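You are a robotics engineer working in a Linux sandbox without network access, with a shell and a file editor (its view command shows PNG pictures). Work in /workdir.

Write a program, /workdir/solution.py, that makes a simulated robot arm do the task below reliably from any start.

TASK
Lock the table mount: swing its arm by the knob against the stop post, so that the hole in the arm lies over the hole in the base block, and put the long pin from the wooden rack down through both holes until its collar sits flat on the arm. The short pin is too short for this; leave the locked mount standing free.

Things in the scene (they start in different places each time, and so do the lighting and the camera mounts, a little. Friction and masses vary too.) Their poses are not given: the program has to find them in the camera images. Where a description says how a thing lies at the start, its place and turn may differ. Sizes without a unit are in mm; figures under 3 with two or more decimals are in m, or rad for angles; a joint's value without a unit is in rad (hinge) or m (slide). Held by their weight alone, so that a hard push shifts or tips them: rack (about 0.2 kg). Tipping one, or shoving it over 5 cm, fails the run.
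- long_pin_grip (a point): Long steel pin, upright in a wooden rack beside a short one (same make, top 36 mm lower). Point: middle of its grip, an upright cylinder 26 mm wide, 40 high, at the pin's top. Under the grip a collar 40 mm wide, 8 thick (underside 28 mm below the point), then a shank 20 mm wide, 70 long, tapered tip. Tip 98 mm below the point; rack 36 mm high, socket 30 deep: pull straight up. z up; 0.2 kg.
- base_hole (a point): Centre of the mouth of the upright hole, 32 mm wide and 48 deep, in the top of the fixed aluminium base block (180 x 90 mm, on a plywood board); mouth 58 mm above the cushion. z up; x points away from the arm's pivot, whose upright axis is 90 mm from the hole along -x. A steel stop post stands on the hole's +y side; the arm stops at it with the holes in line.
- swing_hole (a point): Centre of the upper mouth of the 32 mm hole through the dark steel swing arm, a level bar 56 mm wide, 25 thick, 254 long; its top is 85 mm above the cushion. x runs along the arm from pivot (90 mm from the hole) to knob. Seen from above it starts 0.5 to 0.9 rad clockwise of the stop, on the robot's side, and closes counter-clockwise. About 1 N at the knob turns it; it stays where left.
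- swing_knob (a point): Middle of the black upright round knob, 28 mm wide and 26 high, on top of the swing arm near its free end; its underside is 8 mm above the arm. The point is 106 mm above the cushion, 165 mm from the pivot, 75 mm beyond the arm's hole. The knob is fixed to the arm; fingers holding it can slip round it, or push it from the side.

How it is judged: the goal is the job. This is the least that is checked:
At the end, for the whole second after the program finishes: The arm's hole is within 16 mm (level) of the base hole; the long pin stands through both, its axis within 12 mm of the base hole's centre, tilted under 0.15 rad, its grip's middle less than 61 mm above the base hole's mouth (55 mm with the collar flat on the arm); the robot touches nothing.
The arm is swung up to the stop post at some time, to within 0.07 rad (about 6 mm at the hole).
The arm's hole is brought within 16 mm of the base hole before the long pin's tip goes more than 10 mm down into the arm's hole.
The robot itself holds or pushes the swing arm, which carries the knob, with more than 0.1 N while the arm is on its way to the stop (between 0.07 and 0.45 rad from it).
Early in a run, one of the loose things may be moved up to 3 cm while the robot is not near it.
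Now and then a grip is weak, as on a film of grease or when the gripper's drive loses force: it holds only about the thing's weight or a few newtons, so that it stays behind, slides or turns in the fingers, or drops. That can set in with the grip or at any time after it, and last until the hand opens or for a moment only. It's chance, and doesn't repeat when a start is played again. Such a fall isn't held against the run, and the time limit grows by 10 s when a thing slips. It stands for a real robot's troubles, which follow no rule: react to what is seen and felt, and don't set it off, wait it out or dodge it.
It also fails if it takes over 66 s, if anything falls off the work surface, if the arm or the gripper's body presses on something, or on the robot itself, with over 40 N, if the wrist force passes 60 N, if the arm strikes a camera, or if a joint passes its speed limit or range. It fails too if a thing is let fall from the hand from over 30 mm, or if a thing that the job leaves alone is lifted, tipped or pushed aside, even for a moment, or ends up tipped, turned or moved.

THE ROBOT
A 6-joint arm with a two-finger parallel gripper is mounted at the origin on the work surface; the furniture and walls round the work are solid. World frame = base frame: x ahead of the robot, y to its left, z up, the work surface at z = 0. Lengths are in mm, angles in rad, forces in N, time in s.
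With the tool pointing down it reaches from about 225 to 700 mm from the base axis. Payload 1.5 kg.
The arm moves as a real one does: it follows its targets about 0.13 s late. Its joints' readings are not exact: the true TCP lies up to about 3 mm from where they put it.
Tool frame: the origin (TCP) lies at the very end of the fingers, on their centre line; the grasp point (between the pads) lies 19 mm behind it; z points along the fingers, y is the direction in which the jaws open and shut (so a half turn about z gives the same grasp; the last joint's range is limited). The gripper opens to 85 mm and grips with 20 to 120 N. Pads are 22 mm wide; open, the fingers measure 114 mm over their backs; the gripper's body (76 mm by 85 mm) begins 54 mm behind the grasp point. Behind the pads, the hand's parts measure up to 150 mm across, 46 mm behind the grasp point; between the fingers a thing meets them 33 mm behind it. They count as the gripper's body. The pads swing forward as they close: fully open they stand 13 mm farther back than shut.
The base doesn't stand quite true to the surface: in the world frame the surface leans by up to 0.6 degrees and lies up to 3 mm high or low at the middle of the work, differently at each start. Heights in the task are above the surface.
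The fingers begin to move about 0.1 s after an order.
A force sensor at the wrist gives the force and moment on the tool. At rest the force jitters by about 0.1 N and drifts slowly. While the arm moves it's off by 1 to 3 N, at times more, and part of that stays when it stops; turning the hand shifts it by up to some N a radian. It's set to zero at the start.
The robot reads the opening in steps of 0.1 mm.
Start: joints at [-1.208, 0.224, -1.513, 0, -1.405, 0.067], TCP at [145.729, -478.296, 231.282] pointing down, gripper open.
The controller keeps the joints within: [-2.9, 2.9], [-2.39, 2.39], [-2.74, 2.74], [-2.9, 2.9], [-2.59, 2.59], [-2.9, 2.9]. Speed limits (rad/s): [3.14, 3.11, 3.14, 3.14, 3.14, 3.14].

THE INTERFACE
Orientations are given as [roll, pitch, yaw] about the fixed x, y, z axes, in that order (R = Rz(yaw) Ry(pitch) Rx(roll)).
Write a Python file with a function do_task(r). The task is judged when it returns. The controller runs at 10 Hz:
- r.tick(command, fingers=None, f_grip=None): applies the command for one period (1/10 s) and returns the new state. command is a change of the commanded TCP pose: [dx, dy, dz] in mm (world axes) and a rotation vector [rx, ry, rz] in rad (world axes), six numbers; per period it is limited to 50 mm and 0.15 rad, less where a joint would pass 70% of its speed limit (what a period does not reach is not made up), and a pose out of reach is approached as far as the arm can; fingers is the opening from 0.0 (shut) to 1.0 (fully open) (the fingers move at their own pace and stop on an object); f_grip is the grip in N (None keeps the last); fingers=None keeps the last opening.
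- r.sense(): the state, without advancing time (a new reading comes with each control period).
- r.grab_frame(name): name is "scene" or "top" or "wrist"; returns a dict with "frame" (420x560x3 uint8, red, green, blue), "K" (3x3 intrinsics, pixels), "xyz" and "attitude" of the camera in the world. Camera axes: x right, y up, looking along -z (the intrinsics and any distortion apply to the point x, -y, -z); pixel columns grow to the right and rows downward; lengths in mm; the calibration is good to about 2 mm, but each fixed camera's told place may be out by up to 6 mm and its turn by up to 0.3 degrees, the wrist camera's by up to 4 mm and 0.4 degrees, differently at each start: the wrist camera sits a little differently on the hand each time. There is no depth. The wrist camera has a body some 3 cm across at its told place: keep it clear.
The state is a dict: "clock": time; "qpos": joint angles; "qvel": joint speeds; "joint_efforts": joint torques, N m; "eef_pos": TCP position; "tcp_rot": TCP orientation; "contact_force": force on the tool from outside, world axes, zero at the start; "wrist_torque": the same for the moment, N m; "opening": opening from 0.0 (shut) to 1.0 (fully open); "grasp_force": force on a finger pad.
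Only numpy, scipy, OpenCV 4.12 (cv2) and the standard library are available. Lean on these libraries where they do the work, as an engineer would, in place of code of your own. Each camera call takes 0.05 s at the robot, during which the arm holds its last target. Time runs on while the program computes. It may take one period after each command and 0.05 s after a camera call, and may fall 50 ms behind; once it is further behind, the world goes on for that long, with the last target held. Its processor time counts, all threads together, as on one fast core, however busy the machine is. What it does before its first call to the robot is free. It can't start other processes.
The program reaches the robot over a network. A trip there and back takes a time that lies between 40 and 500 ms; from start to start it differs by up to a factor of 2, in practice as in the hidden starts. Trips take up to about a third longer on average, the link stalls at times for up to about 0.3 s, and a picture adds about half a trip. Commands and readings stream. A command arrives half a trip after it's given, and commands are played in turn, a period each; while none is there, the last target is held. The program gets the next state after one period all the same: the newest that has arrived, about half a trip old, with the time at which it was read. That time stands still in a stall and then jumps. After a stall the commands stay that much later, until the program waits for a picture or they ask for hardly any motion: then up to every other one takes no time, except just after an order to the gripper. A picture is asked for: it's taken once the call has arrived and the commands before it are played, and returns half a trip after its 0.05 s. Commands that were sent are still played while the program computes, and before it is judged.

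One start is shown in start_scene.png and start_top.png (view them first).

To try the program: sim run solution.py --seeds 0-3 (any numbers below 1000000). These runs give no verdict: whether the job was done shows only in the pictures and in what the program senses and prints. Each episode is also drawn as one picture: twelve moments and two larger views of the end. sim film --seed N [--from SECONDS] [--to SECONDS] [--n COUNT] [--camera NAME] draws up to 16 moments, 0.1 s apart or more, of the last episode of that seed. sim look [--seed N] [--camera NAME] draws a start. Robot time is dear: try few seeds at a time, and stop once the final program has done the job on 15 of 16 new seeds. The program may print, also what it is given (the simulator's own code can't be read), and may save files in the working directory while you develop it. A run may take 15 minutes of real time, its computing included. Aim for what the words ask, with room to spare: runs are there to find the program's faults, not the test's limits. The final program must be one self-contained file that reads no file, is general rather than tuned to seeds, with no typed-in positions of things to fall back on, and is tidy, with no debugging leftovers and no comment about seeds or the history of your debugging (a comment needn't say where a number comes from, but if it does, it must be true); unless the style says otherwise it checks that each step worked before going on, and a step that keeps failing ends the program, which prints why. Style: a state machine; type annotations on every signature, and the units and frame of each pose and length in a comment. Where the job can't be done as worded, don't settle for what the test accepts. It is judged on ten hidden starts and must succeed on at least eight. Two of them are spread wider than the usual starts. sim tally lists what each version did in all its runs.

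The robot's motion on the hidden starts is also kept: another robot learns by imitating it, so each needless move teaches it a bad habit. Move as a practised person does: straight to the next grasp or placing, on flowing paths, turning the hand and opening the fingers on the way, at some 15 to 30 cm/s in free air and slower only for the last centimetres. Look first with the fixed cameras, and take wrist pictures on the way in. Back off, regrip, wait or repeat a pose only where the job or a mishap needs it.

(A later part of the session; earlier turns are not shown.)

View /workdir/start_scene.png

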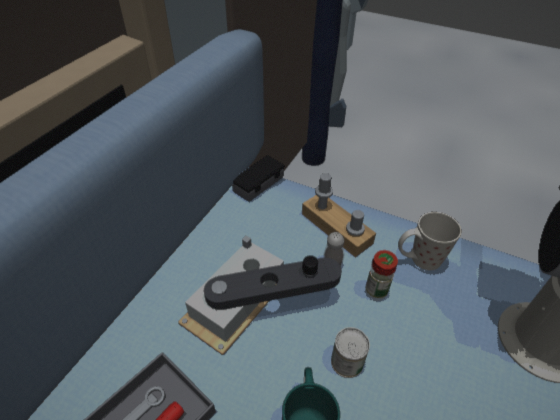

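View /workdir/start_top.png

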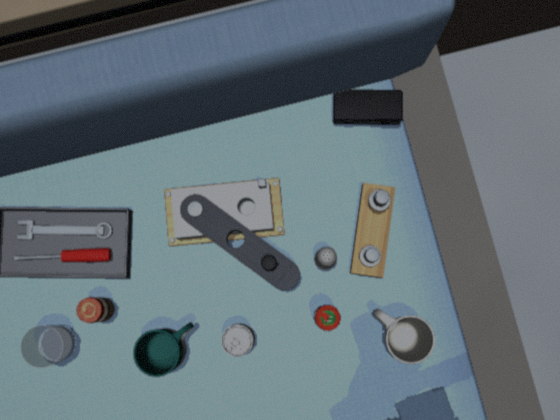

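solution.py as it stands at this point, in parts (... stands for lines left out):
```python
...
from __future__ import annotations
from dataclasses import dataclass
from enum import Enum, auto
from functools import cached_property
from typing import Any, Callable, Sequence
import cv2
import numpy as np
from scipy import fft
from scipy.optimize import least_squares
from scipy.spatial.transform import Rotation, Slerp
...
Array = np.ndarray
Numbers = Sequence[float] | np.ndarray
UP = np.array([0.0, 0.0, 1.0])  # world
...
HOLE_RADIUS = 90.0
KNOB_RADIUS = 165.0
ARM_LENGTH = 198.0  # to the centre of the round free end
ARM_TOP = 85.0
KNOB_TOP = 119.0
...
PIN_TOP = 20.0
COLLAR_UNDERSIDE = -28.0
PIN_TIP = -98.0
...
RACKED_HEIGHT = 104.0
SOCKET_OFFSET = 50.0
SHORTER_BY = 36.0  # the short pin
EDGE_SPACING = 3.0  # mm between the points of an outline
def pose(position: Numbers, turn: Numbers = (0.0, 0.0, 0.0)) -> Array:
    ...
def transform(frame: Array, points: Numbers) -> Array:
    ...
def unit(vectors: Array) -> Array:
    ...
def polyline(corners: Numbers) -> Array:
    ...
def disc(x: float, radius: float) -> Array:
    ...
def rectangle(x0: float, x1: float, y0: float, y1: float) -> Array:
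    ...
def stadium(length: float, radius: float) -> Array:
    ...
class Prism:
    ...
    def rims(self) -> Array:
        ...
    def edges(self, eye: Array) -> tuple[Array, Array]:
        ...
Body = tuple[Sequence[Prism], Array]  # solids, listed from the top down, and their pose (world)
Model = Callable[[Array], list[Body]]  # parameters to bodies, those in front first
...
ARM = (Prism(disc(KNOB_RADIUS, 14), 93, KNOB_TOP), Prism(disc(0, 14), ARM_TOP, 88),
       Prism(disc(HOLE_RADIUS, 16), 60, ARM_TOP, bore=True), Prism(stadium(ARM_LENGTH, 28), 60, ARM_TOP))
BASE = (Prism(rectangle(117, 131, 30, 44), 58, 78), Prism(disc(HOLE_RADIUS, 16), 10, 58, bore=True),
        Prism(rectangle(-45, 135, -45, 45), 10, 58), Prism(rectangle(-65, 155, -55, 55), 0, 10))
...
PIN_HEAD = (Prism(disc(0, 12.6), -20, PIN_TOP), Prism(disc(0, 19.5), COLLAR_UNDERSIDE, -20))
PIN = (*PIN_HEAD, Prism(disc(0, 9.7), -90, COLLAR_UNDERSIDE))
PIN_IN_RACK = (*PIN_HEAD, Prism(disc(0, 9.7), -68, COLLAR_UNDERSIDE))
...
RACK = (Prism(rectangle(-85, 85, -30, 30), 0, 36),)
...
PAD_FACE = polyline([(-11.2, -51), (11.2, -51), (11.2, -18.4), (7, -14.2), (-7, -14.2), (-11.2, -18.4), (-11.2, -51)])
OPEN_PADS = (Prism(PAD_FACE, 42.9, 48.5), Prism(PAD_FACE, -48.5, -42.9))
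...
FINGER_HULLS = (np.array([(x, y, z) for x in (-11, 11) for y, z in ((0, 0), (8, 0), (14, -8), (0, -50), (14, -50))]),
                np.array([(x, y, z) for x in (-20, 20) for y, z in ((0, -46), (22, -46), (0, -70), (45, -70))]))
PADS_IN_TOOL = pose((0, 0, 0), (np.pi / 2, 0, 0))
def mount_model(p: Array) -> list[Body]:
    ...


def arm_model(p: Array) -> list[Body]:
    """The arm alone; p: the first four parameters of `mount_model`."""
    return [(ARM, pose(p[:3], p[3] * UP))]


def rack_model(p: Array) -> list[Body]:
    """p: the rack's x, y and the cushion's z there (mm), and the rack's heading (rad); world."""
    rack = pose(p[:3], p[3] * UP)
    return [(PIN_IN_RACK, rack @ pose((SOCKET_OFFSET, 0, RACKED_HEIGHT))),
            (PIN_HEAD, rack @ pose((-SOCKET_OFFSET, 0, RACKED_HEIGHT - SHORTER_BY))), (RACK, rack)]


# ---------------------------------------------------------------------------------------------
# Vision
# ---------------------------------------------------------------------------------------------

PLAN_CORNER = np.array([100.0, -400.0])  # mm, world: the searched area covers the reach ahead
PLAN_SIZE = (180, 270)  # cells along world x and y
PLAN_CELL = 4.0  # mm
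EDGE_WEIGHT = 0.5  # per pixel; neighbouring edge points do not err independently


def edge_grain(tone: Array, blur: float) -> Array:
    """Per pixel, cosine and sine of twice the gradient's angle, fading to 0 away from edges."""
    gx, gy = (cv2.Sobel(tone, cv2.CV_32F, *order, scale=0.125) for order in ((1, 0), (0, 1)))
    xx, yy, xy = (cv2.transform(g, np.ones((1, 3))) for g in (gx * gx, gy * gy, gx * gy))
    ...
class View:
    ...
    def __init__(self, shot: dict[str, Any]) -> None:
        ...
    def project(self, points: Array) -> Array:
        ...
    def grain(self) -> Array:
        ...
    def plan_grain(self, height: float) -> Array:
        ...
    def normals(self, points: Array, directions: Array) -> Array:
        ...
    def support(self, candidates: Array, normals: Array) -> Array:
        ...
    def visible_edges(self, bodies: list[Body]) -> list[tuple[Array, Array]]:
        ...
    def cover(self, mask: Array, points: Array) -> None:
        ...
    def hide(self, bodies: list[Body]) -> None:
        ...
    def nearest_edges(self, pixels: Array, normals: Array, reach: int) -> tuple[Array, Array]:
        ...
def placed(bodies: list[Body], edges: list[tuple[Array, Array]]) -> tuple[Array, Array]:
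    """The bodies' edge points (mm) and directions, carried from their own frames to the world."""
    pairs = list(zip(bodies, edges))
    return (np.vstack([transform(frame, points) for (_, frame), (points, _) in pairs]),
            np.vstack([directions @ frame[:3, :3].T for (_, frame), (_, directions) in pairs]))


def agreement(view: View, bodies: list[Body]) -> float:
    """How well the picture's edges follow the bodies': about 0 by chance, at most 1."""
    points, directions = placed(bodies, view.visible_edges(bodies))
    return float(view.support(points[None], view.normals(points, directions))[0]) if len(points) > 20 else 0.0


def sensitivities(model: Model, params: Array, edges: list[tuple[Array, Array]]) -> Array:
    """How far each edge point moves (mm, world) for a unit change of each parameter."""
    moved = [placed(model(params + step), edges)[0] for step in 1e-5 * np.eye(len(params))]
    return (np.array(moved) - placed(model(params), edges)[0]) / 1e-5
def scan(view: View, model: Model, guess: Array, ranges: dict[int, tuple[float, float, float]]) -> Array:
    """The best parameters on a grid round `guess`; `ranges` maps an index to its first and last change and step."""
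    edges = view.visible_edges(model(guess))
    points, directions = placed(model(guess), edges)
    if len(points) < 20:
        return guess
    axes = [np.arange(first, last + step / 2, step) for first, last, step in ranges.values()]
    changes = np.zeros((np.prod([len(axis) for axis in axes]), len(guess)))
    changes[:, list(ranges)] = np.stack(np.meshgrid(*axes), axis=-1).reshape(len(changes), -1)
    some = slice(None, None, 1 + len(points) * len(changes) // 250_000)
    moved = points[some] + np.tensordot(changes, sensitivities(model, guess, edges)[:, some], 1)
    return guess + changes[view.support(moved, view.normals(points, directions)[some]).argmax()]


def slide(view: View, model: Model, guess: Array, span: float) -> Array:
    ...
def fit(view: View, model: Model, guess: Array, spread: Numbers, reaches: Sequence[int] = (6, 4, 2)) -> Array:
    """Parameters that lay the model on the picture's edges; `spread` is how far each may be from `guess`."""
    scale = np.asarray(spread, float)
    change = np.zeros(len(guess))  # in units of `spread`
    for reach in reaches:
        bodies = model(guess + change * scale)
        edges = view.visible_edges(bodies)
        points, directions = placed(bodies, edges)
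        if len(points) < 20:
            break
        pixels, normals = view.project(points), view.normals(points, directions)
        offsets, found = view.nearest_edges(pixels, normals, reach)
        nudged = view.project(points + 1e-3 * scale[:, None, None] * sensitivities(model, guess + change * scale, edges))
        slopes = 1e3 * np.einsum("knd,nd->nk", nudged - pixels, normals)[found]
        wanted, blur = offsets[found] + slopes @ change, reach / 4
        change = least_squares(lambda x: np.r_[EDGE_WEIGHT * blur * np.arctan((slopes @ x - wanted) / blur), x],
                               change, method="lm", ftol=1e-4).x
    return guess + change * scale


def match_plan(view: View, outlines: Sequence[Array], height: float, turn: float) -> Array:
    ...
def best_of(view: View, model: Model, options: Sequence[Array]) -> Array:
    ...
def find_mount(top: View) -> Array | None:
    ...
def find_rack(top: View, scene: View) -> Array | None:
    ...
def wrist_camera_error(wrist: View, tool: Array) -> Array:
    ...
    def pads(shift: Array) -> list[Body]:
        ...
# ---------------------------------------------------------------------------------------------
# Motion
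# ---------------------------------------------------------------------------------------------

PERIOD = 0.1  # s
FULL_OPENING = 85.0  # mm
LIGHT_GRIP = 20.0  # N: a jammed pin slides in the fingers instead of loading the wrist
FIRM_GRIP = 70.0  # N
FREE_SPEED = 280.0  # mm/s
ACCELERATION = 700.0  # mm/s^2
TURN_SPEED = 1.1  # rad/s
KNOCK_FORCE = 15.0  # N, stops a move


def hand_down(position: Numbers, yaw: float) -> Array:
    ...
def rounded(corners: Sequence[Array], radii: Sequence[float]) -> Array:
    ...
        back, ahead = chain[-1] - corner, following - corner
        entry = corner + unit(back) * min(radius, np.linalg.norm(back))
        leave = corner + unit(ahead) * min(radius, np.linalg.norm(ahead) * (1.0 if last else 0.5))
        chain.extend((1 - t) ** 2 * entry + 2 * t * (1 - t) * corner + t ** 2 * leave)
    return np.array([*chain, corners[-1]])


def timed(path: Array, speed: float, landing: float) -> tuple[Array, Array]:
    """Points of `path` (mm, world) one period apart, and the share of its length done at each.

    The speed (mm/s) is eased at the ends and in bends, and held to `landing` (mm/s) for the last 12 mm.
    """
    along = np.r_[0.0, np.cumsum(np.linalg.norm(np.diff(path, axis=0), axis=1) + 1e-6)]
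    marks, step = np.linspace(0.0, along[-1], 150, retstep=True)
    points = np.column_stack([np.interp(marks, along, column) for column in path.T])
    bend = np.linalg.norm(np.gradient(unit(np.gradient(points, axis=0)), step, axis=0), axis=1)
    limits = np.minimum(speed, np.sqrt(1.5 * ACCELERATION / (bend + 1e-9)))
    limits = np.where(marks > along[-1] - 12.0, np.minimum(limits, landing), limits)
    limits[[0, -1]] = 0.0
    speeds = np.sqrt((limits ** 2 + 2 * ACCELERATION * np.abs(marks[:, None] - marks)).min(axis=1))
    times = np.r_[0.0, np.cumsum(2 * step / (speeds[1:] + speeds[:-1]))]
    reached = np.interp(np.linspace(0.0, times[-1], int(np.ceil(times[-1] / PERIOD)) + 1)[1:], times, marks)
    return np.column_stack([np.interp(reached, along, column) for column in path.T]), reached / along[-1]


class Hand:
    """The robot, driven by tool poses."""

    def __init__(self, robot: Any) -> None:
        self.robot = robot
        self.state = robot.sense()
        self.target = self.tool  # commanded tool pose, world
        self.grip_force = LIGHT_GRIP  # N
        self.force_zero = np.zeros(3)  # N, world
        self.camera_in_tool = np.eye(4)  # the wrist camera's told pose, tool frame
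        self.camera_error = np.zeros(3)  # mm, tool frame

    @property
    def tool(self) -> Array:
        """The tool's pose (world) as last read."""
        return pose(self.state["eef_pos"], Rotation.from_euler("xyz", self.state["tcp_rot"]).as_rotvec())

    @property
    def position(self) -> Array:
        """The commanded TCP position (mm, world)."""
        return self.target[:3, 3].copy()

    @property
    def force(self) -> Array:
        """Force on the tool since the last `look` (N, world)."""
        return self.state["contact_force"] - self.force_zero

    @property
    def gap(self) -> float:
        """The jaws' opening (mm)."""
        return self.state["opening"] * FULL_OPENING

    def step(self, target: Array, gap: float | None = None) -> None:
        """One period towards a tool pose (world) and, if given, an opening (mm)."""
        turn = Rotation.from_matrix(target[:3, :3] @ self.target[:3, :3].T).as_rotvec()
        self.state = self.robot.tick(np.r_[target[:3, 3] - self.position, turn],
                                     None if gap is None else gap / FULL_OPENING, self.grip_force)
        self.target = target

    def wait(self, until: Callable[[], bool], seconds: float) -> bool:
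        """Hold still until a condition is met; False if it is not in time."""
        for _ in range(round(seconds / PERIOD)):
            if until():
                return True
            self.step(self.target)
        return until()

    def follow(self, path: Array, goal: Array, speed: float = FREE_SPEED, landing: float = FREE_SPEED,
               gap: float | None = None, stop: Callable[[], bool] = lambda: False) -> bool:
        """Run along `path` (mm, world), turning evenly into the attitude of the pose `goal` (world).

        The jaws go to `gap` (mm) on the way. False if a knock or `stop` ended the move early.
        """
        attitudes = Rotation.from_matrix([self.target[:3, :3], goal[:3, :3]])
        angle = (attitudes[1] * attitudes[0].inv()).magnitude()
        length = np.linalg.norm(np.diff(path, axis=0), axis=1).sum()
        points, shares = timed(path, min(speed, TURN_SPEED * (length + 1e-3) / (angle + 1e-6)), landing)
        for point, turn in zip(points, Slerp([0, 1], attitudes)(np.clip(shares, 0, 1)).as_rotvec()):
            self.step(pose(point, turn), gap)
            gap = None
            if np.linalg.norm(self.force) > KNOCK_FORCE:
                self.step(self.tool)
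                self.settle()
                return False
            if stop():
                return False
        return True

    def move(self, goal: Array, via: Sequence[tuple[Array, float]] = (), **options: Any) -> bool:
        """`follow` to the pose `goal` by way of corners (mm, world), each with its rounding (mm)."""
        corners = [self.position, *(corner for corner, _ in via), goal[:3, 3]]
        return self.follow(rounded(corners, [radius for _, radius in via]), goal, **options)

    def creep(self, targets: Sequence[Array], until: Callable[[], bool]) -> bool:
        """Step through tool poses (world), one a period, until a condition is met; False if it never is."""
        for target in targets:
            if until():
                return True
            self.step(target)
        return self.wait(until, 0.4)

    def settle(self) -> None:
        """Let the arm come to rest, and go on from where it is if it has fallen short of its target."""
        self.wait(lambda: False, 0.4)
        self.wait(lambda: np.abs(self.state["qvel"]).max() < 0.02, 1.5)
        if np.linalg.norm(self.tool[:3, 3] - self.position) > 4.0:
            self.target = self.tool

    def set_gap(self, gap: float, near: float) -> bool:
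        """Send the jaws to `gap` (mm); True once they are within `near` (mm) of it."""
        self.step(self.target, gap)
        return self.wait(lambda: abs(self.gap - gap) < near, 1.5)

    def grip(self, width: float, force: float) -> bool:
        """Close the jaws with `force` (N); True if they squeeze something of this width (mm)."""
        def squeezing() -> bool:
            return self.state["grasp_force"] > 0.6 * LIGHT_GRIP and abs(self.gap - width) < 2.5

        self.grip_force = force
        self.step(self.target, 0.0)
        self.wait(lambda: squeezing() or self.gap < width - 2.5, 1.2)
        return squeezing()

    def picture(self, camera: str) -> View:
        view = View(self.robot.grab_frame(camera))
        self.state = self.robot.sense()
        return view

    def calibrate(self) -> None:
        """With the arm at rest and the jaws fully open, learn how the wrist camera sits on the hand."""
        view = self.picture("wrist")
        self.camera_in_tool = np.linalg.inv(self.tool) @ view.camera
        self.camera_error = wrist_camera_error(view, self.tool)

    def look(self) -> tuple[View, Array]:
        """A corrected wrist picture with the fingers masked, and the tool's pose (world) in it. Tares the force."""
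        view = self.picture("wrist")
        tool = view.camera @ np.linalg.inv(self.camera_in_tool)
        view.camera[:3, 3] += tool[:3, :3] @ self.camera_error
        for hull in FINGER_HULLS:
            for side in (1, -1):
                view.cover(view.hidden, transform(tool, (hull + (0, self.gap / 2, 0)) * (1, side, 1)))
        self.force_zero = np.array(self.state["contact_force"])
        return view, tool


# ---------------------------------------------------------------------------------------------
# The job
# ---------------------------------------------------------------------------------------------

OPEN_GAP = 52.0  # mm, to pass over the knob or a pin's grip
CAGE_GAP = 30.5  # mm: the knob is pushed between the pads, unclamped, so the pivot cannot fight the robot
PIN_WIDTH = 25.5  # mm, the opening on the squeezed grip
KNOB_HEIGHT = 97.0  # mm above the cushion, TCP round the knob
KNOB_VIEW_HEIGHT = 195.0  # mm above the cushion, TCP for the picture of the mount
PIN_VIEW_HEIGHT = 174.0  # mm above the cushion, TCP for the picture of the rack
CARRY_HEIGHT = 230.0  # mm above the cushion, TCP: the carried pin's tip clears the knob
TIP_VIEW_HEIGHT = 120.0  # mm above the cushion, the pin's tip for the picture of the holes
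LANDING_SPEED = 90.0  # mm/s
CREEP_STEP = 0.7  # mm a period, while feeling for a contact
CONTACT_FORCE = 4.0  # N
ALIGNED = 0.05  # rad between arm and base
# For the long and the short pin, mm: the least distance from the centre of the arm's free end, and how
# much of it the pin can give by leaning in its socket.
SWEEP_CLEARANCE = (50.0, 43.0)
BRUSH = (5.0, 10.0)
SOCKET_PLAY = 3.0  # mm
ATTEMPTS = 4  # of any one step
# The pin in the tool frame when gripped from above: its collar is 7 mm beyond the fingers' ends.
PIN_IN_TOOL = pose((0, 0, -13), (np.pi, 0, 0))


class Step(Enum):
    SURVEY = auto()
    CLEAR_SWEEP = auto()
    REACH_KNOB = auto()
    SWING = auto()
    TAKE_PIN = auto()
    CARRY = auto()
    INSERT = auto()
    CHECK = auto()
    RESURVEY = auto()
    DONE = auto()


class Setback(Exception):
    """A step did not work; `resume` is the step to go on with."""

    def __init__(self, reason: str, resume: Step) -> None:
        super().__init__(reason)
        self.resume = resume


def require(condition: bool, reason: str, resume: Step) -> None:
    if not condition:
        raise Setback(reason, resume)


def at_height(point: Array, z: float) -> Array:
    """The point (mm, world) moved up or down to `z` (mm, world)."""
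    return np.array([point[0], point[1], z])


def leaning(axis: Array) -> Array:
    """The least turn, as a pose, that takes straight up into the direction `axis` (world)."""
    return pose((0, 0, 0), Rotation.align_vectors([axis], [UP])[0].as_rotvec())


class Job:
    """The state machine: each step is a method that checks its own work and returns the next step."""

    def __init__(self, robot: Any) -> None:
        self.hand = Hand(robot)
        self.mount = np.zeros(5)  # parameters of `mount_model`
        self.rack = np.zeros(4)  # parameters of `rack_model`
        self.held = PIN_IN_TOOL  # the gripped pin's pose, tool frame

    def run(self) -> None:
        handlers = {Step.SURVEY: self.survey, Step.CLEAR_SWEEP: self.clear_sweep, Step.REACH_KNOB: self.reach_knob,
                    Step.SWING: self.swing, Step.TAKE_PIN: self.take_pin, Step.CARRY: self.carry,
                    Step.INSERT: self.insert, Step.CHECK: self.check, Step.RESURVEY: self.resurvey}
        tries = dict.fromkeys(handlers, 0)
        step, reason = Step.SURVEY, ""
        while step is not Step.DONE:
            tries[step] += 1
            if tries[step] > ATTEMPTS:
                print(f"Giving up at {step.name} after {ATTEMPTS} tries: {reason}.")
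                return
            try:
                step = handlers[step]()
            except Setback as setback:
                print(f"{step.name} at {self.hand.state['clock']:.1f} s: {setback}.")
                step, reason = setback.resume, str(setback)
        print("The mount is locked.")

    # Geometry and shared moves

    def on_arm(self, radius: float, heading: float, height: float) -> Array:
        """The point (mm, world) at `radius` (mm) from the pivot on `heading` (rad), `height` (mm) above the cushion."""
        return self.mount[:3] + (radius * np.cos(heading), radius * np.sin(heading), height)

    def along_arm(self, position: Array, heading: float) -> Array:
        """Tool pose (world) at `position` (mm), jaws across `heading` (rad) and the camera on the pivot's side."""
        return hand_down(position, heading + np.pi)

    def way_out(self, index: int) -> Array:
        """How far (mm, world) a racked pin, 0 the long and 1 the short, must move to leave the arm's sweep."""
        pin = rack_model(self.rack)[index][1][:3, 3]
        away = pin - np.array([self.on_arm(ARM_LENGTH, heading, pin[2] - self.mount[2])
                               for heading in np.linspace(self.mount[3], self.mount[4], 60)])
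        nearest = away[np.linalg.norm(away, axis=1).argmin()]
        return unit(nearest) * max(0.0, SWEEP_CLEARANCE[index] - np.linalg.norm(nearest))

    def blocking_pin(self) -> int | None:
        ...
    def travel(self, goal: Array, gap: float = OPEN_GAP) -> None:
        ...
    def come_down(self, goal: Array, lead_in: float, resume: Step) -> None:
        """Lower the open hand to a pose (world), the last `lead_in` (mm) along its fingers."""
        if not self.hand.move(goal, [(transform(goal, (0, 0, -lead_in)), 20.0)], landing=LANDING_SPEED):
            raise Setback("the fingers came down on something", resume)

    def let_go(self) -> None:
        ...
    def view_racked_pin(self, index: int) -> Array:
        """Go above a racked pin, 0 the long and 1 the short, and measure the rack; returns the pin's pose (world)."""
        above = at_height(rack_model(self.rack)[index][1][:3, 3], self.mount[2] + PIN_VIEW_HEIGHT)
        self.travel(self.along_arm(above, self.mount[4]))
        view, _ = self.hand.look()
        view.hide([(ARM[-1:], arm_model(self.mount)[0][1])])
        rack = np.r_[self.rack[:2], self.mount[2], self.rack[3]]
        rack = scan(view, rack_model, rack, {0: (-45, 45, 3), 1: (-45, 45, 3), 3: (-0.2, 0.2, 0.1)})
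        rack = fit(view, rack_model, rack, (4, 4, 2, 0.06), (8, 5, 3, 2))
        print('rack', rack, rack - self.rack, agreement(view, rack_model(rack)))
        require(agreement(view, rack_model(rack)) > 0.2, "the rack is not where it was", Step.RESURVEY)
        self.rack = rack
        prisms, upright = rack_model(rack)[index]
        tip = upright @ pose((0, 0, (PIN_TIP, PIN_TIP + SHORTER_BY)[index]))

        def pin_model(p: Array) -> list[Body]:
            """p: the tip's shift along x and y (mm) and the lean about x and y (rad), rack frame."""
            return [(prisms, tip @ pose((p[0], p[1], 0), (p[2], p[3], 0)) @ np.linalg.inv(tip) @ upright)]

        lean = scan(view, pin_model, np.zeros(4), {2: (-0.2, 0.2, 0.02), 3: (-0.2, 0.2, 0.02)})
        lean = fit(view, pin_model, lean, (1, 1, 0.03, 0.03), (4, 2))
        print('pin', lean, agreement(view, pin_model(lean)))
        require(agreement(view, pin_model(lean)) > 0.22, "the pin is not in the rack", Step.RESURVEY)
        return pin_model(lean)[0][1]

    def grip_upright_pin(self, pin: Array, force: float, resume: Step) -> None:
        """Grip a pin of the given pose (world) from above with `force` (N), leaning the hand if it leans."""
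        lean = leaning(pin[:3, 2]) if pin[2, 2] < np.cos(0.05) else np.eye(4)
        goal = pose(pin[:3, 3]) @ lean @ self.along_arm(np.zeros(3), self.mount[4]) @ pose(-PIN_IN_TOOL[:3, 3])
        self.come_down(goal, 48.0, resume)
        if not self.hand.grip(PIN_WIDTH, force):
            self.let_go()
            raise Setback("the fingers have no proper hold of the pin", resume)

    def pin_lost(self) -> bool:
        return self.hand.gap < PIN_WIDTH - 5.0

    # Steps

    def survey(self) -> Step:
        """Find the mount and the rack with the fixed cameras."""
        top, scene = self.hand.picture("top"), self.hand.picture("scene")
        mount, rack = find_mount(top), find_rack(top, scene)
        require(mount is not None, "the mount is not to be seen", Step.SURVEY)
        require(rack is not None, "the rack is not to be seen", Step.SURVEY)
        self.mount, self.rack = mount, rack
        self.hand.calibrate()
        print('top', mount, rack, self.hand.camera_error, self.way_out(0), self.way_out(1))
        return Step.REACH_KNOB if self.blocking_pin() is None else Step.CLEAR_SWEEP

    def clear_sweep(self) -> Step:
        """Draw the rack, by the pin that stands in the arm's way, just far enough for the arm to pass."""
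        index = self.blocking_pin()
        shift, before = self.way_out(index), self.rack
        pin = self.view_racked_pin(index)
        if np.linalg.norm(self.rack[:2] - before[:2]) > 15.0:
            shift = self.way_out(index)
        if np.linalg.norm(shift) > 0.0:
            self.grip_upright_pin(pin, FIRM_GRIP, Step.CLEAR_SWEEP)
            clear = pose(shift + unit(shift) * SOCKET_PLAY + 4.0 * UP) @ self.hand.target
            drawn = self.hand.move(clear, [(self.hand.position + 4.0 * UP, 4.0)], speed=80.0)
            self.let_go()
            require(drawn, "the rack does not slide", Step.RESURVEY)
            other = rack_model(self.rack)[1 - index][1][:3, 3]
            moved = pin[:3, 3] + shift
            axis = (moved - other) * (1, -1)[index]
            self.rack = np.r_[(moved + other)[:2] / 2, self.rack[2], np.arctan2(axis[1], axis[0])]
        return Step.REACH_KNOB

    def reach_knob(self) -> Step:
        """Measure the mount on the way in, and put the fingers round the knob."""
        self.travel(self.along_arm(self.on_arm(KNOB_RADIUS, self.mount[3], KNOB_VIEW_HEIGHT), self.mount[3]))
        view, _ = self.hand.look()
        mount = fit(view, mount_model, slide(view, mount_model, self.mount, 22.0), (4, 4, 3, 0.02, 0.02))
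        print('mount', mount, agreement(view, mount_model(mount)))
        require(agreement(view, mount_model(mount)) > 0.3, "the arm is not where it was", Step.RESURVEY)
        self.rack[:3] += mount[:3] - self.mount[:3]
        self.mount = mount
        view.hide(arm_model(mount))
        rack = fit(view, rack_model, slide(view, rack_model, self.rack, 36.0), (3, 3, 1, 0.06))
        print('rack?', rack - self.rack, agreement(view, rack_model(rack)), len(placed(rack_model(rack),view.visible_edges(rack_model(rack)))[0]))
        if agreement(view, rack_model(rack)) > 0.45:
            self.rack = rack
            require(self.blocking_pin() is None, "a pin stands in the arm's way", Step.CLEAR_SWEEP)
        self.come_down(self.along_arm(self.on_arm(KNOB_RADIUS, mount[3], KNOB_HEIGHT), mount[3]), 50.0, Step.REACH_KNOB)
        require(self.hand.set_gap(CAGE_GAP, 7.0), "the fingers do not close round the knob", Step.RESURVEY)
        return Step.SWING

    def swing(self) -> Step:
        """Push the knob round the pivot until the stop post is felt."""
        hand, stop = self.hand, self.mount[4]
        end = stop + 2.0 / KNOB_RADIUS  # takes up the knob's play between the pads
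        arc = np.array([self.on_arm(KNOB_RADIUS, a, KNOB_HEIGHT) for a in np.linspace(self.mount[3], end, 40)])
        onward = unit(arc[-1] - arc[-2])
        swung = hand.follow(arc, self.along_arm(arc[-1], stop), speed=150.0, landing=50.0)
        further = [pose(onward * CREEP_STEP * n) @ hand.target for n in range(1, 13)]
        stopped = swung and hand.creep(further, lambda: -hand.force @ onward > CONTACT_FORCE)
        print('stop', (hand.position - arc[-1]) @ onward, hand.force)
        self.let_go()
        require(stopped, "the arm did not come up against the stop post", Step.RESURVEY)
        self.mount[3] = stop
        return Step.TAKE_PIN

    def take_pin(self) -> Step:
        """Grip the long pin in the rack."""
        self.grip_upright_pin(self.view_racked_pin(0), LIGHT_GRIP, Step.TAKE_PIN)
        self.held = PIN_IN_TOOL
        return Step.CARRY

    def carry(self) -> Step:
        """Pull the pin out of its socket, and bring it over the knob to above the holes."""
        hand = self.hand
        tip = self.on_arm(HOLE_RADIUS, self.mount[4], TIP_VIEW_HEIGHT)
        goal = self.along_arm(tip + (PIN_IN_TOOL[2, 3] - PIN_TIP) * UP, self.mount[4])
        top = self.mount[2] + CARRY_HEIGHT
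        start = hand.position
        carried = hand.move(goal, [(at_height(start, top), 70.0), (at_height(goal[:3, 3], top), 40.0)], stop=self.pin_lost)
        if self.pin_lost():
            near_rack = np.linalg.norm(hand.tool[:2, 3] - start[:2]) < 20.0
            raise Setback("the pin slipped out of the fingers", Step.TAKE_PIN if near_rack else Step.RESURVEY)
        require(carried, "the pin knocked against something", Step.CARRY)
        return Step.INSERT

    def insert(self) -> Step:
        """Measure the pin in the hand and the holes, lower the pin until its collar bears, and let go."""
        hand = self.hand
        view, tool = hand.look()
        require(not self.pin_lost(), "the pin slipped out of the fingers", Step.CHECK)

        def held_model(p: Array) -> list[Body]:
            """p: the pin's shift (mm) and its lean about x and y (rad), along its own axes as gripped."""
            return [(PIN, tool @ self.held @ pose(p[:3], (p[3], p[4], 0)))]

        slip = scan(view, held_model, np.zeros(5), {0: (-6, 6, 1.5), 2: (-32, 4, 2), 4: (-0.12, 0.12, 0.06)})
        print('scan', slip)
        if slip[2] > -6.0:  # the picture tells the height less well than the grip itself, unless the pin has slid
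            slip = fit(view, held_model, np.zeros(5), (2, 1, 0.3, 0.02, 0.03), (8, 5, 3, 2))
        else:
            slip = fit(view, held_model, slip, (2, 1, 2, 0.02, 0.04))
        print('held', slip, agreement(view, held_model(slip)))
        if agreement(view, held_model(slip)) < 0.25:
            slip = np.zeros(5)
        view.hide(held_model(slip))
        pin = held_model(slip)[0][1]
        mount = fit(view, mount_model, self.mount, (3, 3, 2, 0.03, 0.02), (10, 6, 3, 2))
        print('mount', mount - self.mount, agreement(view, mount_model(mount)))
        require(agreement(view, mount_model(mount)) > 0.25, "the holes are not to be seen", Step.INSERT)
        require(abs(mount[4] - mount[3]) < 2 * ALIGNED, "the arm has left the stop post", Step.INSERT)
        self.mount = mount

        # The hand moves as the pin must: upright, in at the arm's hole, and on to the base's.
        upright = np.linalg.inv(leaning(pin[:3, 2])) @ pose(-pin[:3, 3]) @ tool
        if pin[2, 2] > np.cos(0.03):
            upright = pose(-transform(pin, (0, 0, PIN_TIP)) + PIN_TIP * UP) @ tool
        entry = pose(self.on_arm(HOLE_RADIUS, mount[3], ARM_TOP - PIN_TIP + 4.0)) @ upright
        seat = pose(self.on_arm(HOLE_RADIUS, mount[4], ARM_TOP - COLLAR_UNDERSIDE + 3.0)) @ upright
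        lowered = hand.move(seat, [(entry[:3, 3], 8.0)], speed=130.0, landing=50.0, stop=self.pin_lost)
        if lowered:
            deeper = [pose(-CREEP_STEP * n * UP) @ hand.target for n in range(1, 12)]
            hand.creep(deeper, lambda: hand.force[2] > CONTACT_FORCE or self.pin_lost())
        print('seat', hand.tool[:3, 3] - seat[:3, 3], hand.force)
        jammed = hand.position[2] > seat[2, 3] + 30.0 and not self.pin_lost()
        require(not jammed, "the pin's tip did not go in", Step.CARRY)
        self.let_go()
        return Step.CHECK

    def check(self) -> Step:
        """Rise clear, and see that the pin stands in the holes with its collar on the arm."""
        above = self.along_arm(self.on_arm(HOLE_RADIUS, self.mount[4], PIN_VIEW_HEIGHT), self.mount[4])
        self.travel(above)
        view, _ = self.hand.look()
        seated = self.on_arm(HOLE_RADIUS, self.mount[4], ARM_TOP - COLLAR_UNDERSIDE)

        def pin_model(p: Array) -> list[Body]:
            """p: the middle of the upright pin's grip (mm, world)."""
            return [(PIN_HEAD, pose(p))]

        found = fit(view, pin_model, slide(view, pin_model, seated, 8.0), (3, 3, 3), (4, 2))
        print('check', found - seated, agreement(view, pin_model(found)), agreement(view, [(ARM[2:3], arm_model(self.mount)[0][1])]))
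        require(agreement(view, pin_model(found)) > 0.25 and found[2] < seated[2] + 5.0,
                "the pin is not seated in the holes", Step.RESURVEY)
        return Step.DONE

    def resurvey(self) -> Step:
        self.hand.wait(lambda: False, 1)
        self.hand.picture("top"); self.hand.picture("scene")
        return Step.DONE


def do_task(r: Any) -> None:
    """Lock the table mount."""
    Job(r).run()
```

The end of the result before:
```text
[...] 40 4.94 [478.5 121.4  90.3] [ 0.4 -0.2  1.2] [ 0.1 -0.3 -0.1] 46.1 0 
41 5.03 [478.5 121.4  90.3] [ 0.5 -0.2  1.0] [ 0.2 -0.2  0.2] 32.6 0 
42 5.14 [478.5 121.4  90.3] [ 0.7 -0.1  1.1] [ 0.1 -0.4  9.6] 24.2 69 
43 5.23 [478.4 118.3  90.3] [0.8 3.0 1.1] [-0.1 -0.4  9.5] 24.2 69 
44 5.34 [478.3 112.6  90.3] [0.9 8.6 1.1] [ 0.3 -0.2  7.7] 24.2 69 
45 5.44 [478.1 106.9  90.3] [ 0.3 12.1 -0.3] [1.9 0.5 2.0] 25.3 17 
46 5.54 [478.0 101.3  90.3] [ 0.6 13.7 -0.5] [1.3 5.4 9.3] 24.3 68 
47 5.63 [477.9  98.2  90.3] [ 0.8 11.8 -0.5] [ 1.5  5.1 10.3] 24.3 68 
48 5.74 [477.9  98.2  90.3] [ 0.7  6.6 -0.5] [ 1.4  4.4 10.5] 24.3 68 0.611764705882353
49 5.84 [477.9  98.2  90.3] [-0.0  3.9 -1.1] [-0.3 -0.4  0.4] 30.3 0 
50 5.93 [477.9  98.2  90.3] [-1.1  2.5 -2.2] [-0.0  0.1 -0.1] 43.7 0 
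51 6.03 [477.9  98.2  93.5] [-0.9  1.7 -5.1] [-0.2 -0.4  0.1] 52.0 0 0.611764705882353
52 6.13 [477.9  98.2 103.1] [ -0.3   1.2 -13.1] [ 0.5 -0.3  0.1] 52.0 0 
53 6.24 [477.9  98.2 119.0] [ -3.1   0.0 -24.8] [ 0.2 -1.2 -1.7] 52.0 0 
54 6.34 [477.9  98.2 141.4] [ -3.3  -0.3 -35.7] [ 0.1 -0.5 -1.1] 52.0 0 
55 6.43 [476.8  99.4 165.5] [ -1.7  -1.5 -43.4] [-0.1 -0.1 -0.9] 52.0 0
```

```bash
cd /workdir; python3 - <<'E'
import re
def sub(s,a,b):
    assert a in s,a
    return s.replace(a,b)
s=open('vis.py').read()
s=sub(s,'''def agreement(view: View, bodies: list[Body]) -> float:
    """How well the picture's edges follow the bodies': about 0 by chance, at most 1."""
    points, directions = placed(bodies, view.visible_edges(bodies))
    return float(view.support(points[None], view.normals(points, directions))[0]) if len(points) > 20 else 0.0
''','''def agreement(view: View, bodies: list[Body], fewest: int = FEWEST_POINTS) -> float:
    """How well the picture's edges follow the bodies': at most 1; about 0 by chance, or if too little shows."""
    points, directions = placed(bodies, view.visible_edges(bodies))
    return float(view.support(points[None], view.normals(points, directions))[0]) if len(points) >= fewest else 0.0
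''')
s=s.replace("len(points) < 20","len(points) < FEWEST_POINTS")
s=sub(s,"EDGE_WEIGHT = 0.5","FEWEST_POINTS = 20  # edge points in view that a fit needs\nEDGE_WEIGHT = 0.5")
open('vis.py','w').write(s)

s=open('mot.py').read()
s=sub(s,"FIRM_GRIP = 70.0  # N","FIRM_GRIP = 50.0  # N\nSLACK_GRIP = 12.0  # N: less than this on a pad is no proper hold")
s=sub(s,"speed: float, landing: float) ->","speed: float, takeoff: float, landing: float) ->")
s=sub(s,"The speed (mm/s) is eased at the ends and in bends, and held to `landing` (mm/s) for the last 12 mm.","The speed (mm/s) is eased at the ends and in bends, and held to `takeoff` (mm/s) for the first\n    30 mm and to `landing` (mm/s) for the last 12 mm.")
s=sub(s,"    limits = np.where(marks > along","    limits = np.where(marks < 30.0, np.minimum(limits, takeoff), limits)\n    limits = np.where(marks > along")
s=sub(s,'''speed: float = FREE_SPEED, landing: float = FREE_SPEED,
               gap: float | None = None, stop''','''speed: float = FREE_SPEED, takeoff: float = FREE_SPEED,
               landing: float = FREE_SPEED, gap: float | None = None, stop''')
s=sub(s,"(angle + 1e-6)), landing)","(angle + 1e-6)), takeoff, landing)")
s=sub(s,"        self.target = target\n",'''        self.target = target
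        if self.state["grasp_force"] > SLACK_GRIP:
            self.last_firm = self.state["clock"]
''')
s=sub(s,"        self.force_zero = np.zeros(3)","        self.last_firm = 0.0  # s, when the pads last bore properly\n        self.force_zero = np.zeros(3)")
s=sub(s,"> 0.6 * LIGHT_GRIP","> SLACK_GRIP")
s=sub(s,"    def step(",'''    @property
    def slack_for(self) -> float:
        """How long the pads have been without a proper hold (s)."""
        return self.state["clock"] - self.last_firm

    def step(''')
s=sub(s,"    def picture(self, camera: str) -> View:\n",'    def picture(self, camera: str) -> View:\n        """A picture from the named camera."""\n')
open('mot.py','w').write(s)

s=open('job.py').read()
s=sub(s,"    DONE = auto()\n","    DONE = auto()\n    GIVE_UP = auto()\n")
a=s.index("        while step is not Step.DONE:");b=s.index("    # Geometry")
s=s[:a]+'''        while step in handlers and tries[step] < ATTEMPTS:
            tries[step] += 1
            try:
                step = handlers[step]()
            except Setback as setback:
                reason = f"{step.name}: {setback}"
                print(f"{self.hand.state['clock']:.1f} s, {reason}.")
                step = setback.resume
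        print("The mount is locked." if step is Step.DONE else f"Giving up, the mount is not locked. {reason}.")

'''+s[b:]
s=sub(s,'''        if not self.hand.move(goal, [(transform(goal, (0, 0, -lead_in)), 20.0)], landing=LANDING_SPEED):
            raise Setback("the fingers came down on something", resume)
''','''        arrived = self.hand.move(goal, [(transform(goal, (0, 0, -lead_in)), 20.0)], landing=LANDING_SPEED)
        require(arrived, "the fingers came down on something", resume)
''')
s=sub(s,"{0: (-45, 45, 3), 1: (-45, 45, 3), 3:","{0: (-48, 48, 3), 1: (-48, 48, 3), 3:")
s=sub(s,'''        index = self.blocking_pin()
''','''        index = self.blocking_pin()
        if index is None:
            return Step.REACH_KNOB
''')
s=sub(s,"        if np.linalg.norm(self.rack[:2] - before[:2]) > 15.0:\n","        if np.linalg.norm(self.rack[:2] - before[:2]) > 15.0:  # more than the cameras differ: it was moved\n")
s=sub(s,'''            clear = pose(shift + unit(shift) * SOCKET_PLAY + 4.0 * UP) @ self.hand.target
            drawn = self.hand.move(clear, [(self.hand.position + 4.0 * UP, 4.0)], speed=80.0)
''','''            eased = 9.0 * UP  # off the socket's floor, so as not to press the rack down
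            clear = pose(eased + shift + unit(shift) * SOCKET_PLAY) @ self.hand.target
            drawn = self.hand.move(clear, [(self.hand.position + eased, 6.0)], speed=80.0)
''')
s=sub(s,"        self.rack[:3] += mount[:3] - self.mount[:3]\n","")
s=sub(s,"slide(view, rack_model, self.rack, 36.0), (3, 3, 1, 0.06))","slide(view, rack_model, np.r_[self.rack[:2], mount[2], self.rack[3]], 42.0),\n                   (3, 3, 1, 0.06))")
s=sub(s,"if agreement(view, rack_model(rack)) > 0.45:","if agreement(view, rack_model(rack), fewest=150) > 0.5:")
s=sub(s,'''        further = [pose(onward * CREEP_STEP * n) @ hand.target for n in range(1, 13)]
        stopped = swung and hand.creep(further, lambda: -hand.force @ onward > CONTACT_FORCE)
''','''        if swung:
            further = [pose(onward * CREEP_STEP * n) @ hand.target for n in range(1, 13)]
            stopped = hand.creep(further, lambda: -hand.force @ onward > CONTACT_FORCE)
        else:
            stopped = np.linalg.norm(hand.position - arc[-1]) < ALIGNED * KNOB_RADIUS
''')
s=sub(s,"        self.held = PIN_IN_TOOL\n","")
s=sub(s,"        self.held = PIN_IN_TOOL  # the gripped pin's pose, tool frame\n","").replace("self.held @","PIN_IN_TOOL @")
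a=s.index("    def carry(");b=s.index("    def insert(")
s=s[:a]+'''    def carry(self) -> Step:
        """Pull the pin out of its socket, and bring it over the knob to above the holes."""
        hand, start = self.hand, self.hand.target

        def over_socket() -> bool:
            return np.linalg.norm(hand.position[:2] - start[:2, 3]) < 3.0

        def slipping() -> bool:
            return self.pin_lost() or (hand.slack_for > 0.15 and over_socket())

        goal, top = self.over_holes(), self.mount[2] + CARRY_HEIGHT
        via = [(at_height(hand.position, top), 70.0), (at_height(goal[:3, 3], top), 40.0)]
        if hand.move(goal, via, takeoff=130.0, stop=slipping):
            return Step.INSERT
        hand.settle()
        if over_socket() and not self.pin_lost():
            hand.move(start, speed=70.0, stop=self.pin_lost)
            self.let_go()
            raise Setback("the grip is too weak, so the pin is put back", Step.TAKE_PIN)
        require(not self.pin_lost(), "the pin slipped out of the fingers",
                Step.TAKE_PIN if over_socket() else Step.RESURVEY)
        raise Setback("the pin knocked against something", Step.CARRY)

'''+s[b:]
s=sub(s,"    def way_out(",'''    def over_holes(self) -> Array:
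        """Tool pose (world) that holds the pin above the holes."""
        height = TIP_VIEW_HEIGHT + PIN_IN_TOOL[2, 3] - PIN_TIP
        return self.along_arm(self.on_arm(HOLE_RADIUS, self.mount[4], height), self.mount[4])

    def way_out(''')
a=s.index("    def insert(")
s=s[:a]+'''    def insert(self) -> Step:
        """Measure the pin in the hand and the holes, lower the pin until its collar bears, and let go."""
        hand = self.hand
        view, tool = hand.look()
        require(not self.pin_lost(), "the pin slipped out of the fingers", Step.CHECK)
        pin = find_held_pin(view, tool @ PIN_IN_TOOL)
        view.hide([(PIN, pin)])
        mount = fit(view, mount_model, self.mount, (3, 3, 2, 0.03, 0.02), (10, 6, 3, 2))
        print('mount', mount - self.mount, agreement(view, mount_model(mount)))
        require(agreement(view, mount_model(mount)) > 0.25, "the holes are not to be seen", Step.INSERT)
        require(abs(mount[4] - mount[3]) < 2 * ALIGNED, "the arm has left the stop post", Step.INSERT)
        self.mount = mount

        # The tool's pose about the pin's tip, with the pin stood upright; the tip enters the arm's hole, then the base's.
        about_tip = np.linalg.inv(lean_of(pin)) @ pose(-transform(pin, (0, 0, PIN_TIP))) @ tool
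        entry = pose(self.on_arm(HOLE_RADIUS, mount[3], ARM_TOP + 4.0)) @ about_tip
        seat = pose(self.on_arm(HOLE_RADIUS, mount[4], ARM_TOP + PIN_TIP - COLLAR_UNDERSIDE + 3.0)) @ about_tip
        if hand.move(seat, [(entry[:3, 3], 8.0)], speed=130.0, landing=60.0, stop=self.pin_lost):
            deeper = [pose(-CREEP_STEP * n * UP) @ hand.target for n in range(1, 18)]
            hand.creep(deeper, lambda: hand.force[2] > CONTACT_FORCE or self.pin_lost())
        print('seat', hand.tool[:3, 3] - seat[:3, 3], hand.force)
        if self.pin_lost():
            hand.step(hand.tool, OPEN_GAP)
            raise Setback("the pin slipped out of the fingers", Step.CHECK)
        if hand.position[2] > seat[2, 3] + 28.0:
            hand.move(self.over_holes())
            raise Setback("the pin's tip did not go in", Step.INSERT)
        self.let_go()
        return Step.CHECK

    def check(self) -> Step:
        """Rise clear, and see that the pin stands in the holes with its collar on the arm."""
        self.travel(self.along_arm(self.on_arm(HOLE_RADIUS, self.mount[4], PIN_VIEW_HEIGHT), self.mount[4]))
        view, _ = self.hand.look()
        seated = seated_pin(self.mount)
        found = fit(view, pin_head_model, slide(view, pin_head_model, seated, 8.0), (3, 3, 3), (4, 2))
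        print('check', found - seated, agreement(view, pin_head_model(found)))
        require(agreement(view, pin_head_model(found)) > 0.3 and found[2] < seated[2] + 5.0,
                "the pin is not seated in the holes", Step.RESURVEY)
        return Step.DONE

    def resurvey(self) -> Step:
        """After a mishap, get out of the fixed cameras' way and see how much of the job is left."""
        bearing = np.arctan2(self.rack[1], self.rack[0]) - 0.6
        aside = np.array([400.0 * np.cos(bearing), 400.0 * np.sin(bearing), CARRY_HEIGHT])
        self.travel(hand_down(aside, bearing + 1.0))
        top, scene = self.hand.picture("top"), self.hand.picture("scene")
        mount, rack = find_mount(top), find_rack(top, scene)
        require(mount is not None and rack is not None, "the mount or the rack is not to be seen", Step.RESURVEY)
        self.mount, self.rack = mount, rack
        if mount[4] - mount[3] > ALIGNED:
            return Step.CLEAR_SWEEP
        in_rack = agreement(scene, rack_model(slide(scene, rack_model, rack, 20.0))[:1])
        seated = seated_pin(slide(scene, mount_model, mount, 20.0))
        in_holes = agreement(scene, pin_head_model(slide(scene, pin_head_model, seated, 6.0)))
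        print('resurvey', mount, rack, in_rack, in_holes)
        require(max(in_rack, in_holes) > 0.25, "the long pin has fallen, and stands neither in the rack nor in the holes",
                Step.GIVE_UP)
        return Step.TAKE_PIN if in_rack > in_holes else Step.CHECK


def do_task(r: Any) -> None:
    """Lock the table mount."""
    Job(r).run()
'''
a=s.index("def leaning(");b=s.index("class Job")
s=s[:a]+'''def lean_of(pin: Array) -> Array:
    """The least turn, as a pose, from upright to the axis of a pin's pose (world); none if too slight to measure."""
    if pin[2, 2] > np.cos(0.04):
        return np.eye(4)
    return pose((0, 0, 0), Rotation.align_vectors([pin[:3, 2]], [UP])[0].as_rotvec())


'''+s[b:]
s=sub(s,'''        lean = leaning(pin[:3, 2]) if pin[2, 2] < np.cos(0.05) else np.eye(4)
        goal = pose(pin[:3, 3]) @ lean @''','''        goal = pose(pin[:3, 3]) @ lean_of(pin) @''')
s=sub(s,"        return Step.REACH_KNOB if self.blocking_pin() is None else Step.CLEAR_SWEEP","        return Step.CLEAR_SWEEP")
a=s.index("        prisms, upright = rack_model");b=s.index("    def grip_upright_pin")
s=s[:a]+'''        pin = find_racked_pin(view, rack, index)
        require(pin is not None, "the pin is not in the rack", Step.RESURVEY)
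        return pin

'''+s[b:]
s=sub(s,"    def pin_lost(self) -> bool:\n",'    def pin_lost(self) -> bool:\n        """Whether the jaws have closed past the pin\'s width."""\n')
s=sub(s,"def require(condition: bool, reason: str, resume: Step) -> None:\n",'def require(condition: bool, reason: str, resume: Step) -> None:\n    """Raise a `Setback` unless the condition holds."""\n')
s=sub(s,"    def run(self) -> None:\n",'    def run(self) -> None:\n        """Go from step to step until the job is done, or one step has used up its tries."""\n')
s=s.replace("(ARM[-1:], arm_model(self.mount)[0][1])","(ARM[-1:], arm_model(self.mount)[0][1])")
open('job.py','w').write(s)

s=open('vis.py').read()
s=sub(s,"def rack_model(",'''def pin_head_model(p: Array) -> list[Body]:
    """An upright pin's grip and collar; p: the middle of the grip (mm, world)."""
    return [(PIN_HEAD, pose(p))]


def seated_pin(mount: Array) -> Array:
    """The middle of the long pin's grip (mm, world) when it locks a mount with these parameters."""
    return transform(mount_model(mount)[1][1], (HOLE_RADIUS, 0, ARM_TOP - COLLAR_UNDERSIDE))


def rack_model(''')
s+='''

def find_racked_pin(wrist: View, rack: Array, index: int) -> Array | None:
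    """Pose (world) of a pin, 0 the long and 1 the short, which may lean in its socket in this rack."""
    prisms, upright = rack_model(rack)[index]
    tip = pose((0, 0, PIN_TIP + index * SHORTER_BY))  # pin frame

    def model(p: Array) -> list[Body]:
        """p: the tip's shift along x and y (mm) and the lean about x and y (rad), rack frame."""
        return [(prisms, upright @ tip @ pose((p[0], p[1], 0), (p[2], p[3], 0)) @ np.linalg.inv(tip))]

    lean = scan(wrist, model, np.zeros(4), {2: (-0.2, 0.2, 0.02), 3: (-0.2, 0.2, 0.02)})
    lean = fit(wrist, model, lean, (1, 1, 0.03, 0.03), (4, 2))
    print('pin', lean, agreement(wrist, model(lean)))
    return model(lean)[0][1] if agreement(wrist, model(lean)) > 0.3 else None


def find_held_pin(wrist: View, gripped: Array) -> Array:
    """Pose (world) of the pin in the fingers, given its pose (world) had it stayed as it was gripped."""
    def model(p: Array) -> list[Body]:
        """p: the pin's shift (mm) and its lean about x and y (rad), pin frame."""
        return [(PIN, gripped @ pose(p[:3], (p[3], p[4], 0)))]

    # The grip tells the pin's height better than the picture does, unless it has clearly slid.
    slip = scan(wrist, model, np.zeros(5), {0: (-6, 6, 1.5), 2: (-32, 6, 2), 4: (-0.12, 0.12, 0.06)})
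    stayed = fit(wrist, model, np.zeros(5), (2, 1, 0.3, 0.02, 0.03), (8, 5, 3, 2))
    slid = fit(wrist, model, slip, (2, 1, 2, 0.02, 0.04))
    print('held', stayed, agreement(wrist, model(stayed)), slid, agreement(wrist, model(slid)))
    if agreement(wrist, model(slid)) > max(0.25, agreement(wrist, model(stayed)) + 0.08):
        return model(slid)[0][1]
    return model(stayed)[0][1] if agreement(wrist, model(stayed)) > 0.2 else gripped
'''
open('vis.py','w').write(s)
E
cat > mk.sh <<'E'
cat vis.py mot.py job.py > full.py; grep -v "^ *print('" full.py > solution.py; cat full.py wrap.py > dev.py
E
sh mk.sh
cat > r.sh <<'E'
sim run $1 --seeds $2 | grep -v -e drawn -e "printed:" | cut -c1-190 | sed 's/(forces smoothed.*limit)//'
E
sh r.sh dev.py 12; sh r.sh dev.py 88; sh r.sh dev.py 46; sh r.sh dev.py 2
```

```text
seed 12: ran (18.76 s, 0.47 s of it while the program computed)
  peaks : {'wrist_N': 11.51, 'joint_speed': 0.39}
    top [497.916 349.444   0.      3.949   4.595] [439.567  95.226  -0.      0.489] [-1.951 -0.439  1.975] [  3.74  -14.295   0.   ] [-0. -0.  0.]
    rack [438.644  89.931   1.742   0.493] [-0.924 -5.295  1.742  0.004] 0.7978516302036256
    pin [-0.04   0.004 -0.     0.   ] 0.7491315832978879
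    mount [495.308 345.369  -0.781   3.958   4.604] 0.7236879649220357
    rack? [-2.817 -3.693 -2.218  0.007] 0.7541733861872975 255
    stop 2.7999999999979805 [-6.778  1.658 -4.652]
    rack [438.064  79.861   1.466   0.349] [ 0.377  0.747  1.941 -0.004] 0.7649800553001314
    pin [ 0.039 -0.05   0.     0.   ] 0.7251532070455223
    held [ 0.584 -0.186 -0.002 -0.001  0.004] 0.5901294938971892 [-1.164 -0.587 -3.403  0.    -0.005] 0.6070874363564664
    mount [ 1.234 -0.445  1.439 -0.007 -0.004] 0.7601328312104365
    seat [ 0.354 -0.165 -1.675] [-1.551 -0.533  7.483]
    check [ 0.004 -0.027 -0.055] 0.7051896106144185
    The mount is locked.
    /workdir/data/r23708.pkl
1 run
seed 88: ran (18.7 s, 0.5 s of it while the program computed)
  peaks : {'wrist_N': 16.68, 'joint_speed': 0.41}
    top [534.82  284.508  -0.      4.028   4.781] [496.849  57.553  -0.      0.13 ] [-1.999 -0.382  1.444] [  0.572 -27.213   0.   ] [-0. -0.  0.]
    rack [491.004  50.207   0.016   0.127] [-5.845 -7.346  0.016 -0.003] 0.5996178263091848
    pin [ 0.122 -0.019 -0.006 -0.004] 0.42816698637411893
    mount [527.456 276.914  -1.293   4.014   4.79 ] 0.6769333808664996
    rack? [-2.877 -2.938 -1.2    0.014] 0.724056289823305 373
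    stop 2.0999999999986962 [-5.036  0.241 -3.871]
    rack [490.199  34.33   -1.12   -0.13 ] [ 1.969  0.381  0.064 -0.004] 0.5748242387357909
    pin [ 0.075 -0.172  0.    -0.002] 0.4506346540872951
    held [ 1.479 -0.199 -0.011 -0.003  0.001] 0.34095099907622733 [ 0.285 -0.652 -4.147 -0.001  0.   ] 0.41245336563206414
    mount [ 1.791  0.     1.382 -0.014 -0.007] 0.6657708654535343
    seat [0.208 0.502 2.304] [-2.792  0.116 19.231]
    check [ 0.442 -0.82   0.816] 0.4618942545258159
    The mount is locked.
    /workdir/data/r72145.pkl
1 run
seed 46: ran (19.31 s, 0.52 s of it while the program computed)
  peaks : {'wrist_N': 9.84, 'joint_speed': 0.41}
    top [560.061 310.647  -0.      3.879   4.757] [528.927  85.412  -0.      6.166] [-3.004 -0.354 -0.354] [  4.279 -14.749   0.   ] [-2.329 -6.801  0.   ]
    rack [526.43   89.559   1.19    6.172] [-2.497  4.147  1.19   0.006] 0.7348595162010849
    pin [ 0.106  0.08   0.001 -0.001] 0.6851851374074192
    mount [557.809 317.14   -0.259   3.888   4.759] 0.7113809520758284
    rack? [ 2.094  0.906 -1.649  0.019] 0.7769806433279012 316
    stop 2.7999999999984477 [-6.309  4.103 -1.816]
    rack [530.865  81.898   0.657  -0.218] [ 0.179 -1.196  1.116  0.007] 0.5404936724032829
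    pin [ 0.081 -0.055  0.001  0.005] 0.6128464576980749
    held [ 0.236 -0.132  0.006  0.001  0.004] 0.5307830540427685 [-1.424 -0.492 -3.634  0.003 -0.01 ] 0.5668975027618856
    mount [-0.102 -1.783  0.499  0.004  0.004] 0.7157105571776736
    seat [ 0.177 -0.252 -2.323] [-0.685 -0.197  4.074]
    check [-0.175  0.825  0.13 ] 0.5748187181860412
    The mount is locked.
    /workdir/data/r82128.pkl
1 run
seed 2: ran (15.03 s, 0.43 s of it while the program computed)
  peaks : {'wrist_N': 8.64, 'joint_speed': 0.35}
    top [525.437 276.597   0.      3.827   4.564] [526.422  38.811   0.      6.127] [ 2.709 -1.334 -0.681] [ 0. -0.  0.] [-1.131 -5.839  0.   ]
    mount [519.845 275.22   -1.005   3.827   4.565] 0.7143931419322513
    rack? [-5.352 -2.437 -1.274  0.001] 0.7918086061700265 286
    stop 2.7999999999982252 [-4.525  1.926 -2.611]
    rack [522.027  36.393  -0.196   6.128] [ 0.957  0.019  1.078 -0.   ] 0.696835784372592
    pin [-0.182  0.033  0.001  0.002] 0.6909310305584611
    held [ 0.515  0.08  -0.003  0.006  0.003] 0.5632800458735603 [-1.656 -0.329 -3.942  0.003 -0.008] 0.6211694514800171
    mount [ 0.583 -0.892  0.294 -0.001  0.004] 0.7459215162534513
    seat [ 0.435 -0.422 -0.625] [-0.401 -0.105  4.656]
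    check [ 1.169 -2.007 -1.24 ] 0.8178009217282459
    The mount is locked.
    /workdir/data/r87599.pkl
1 run
```

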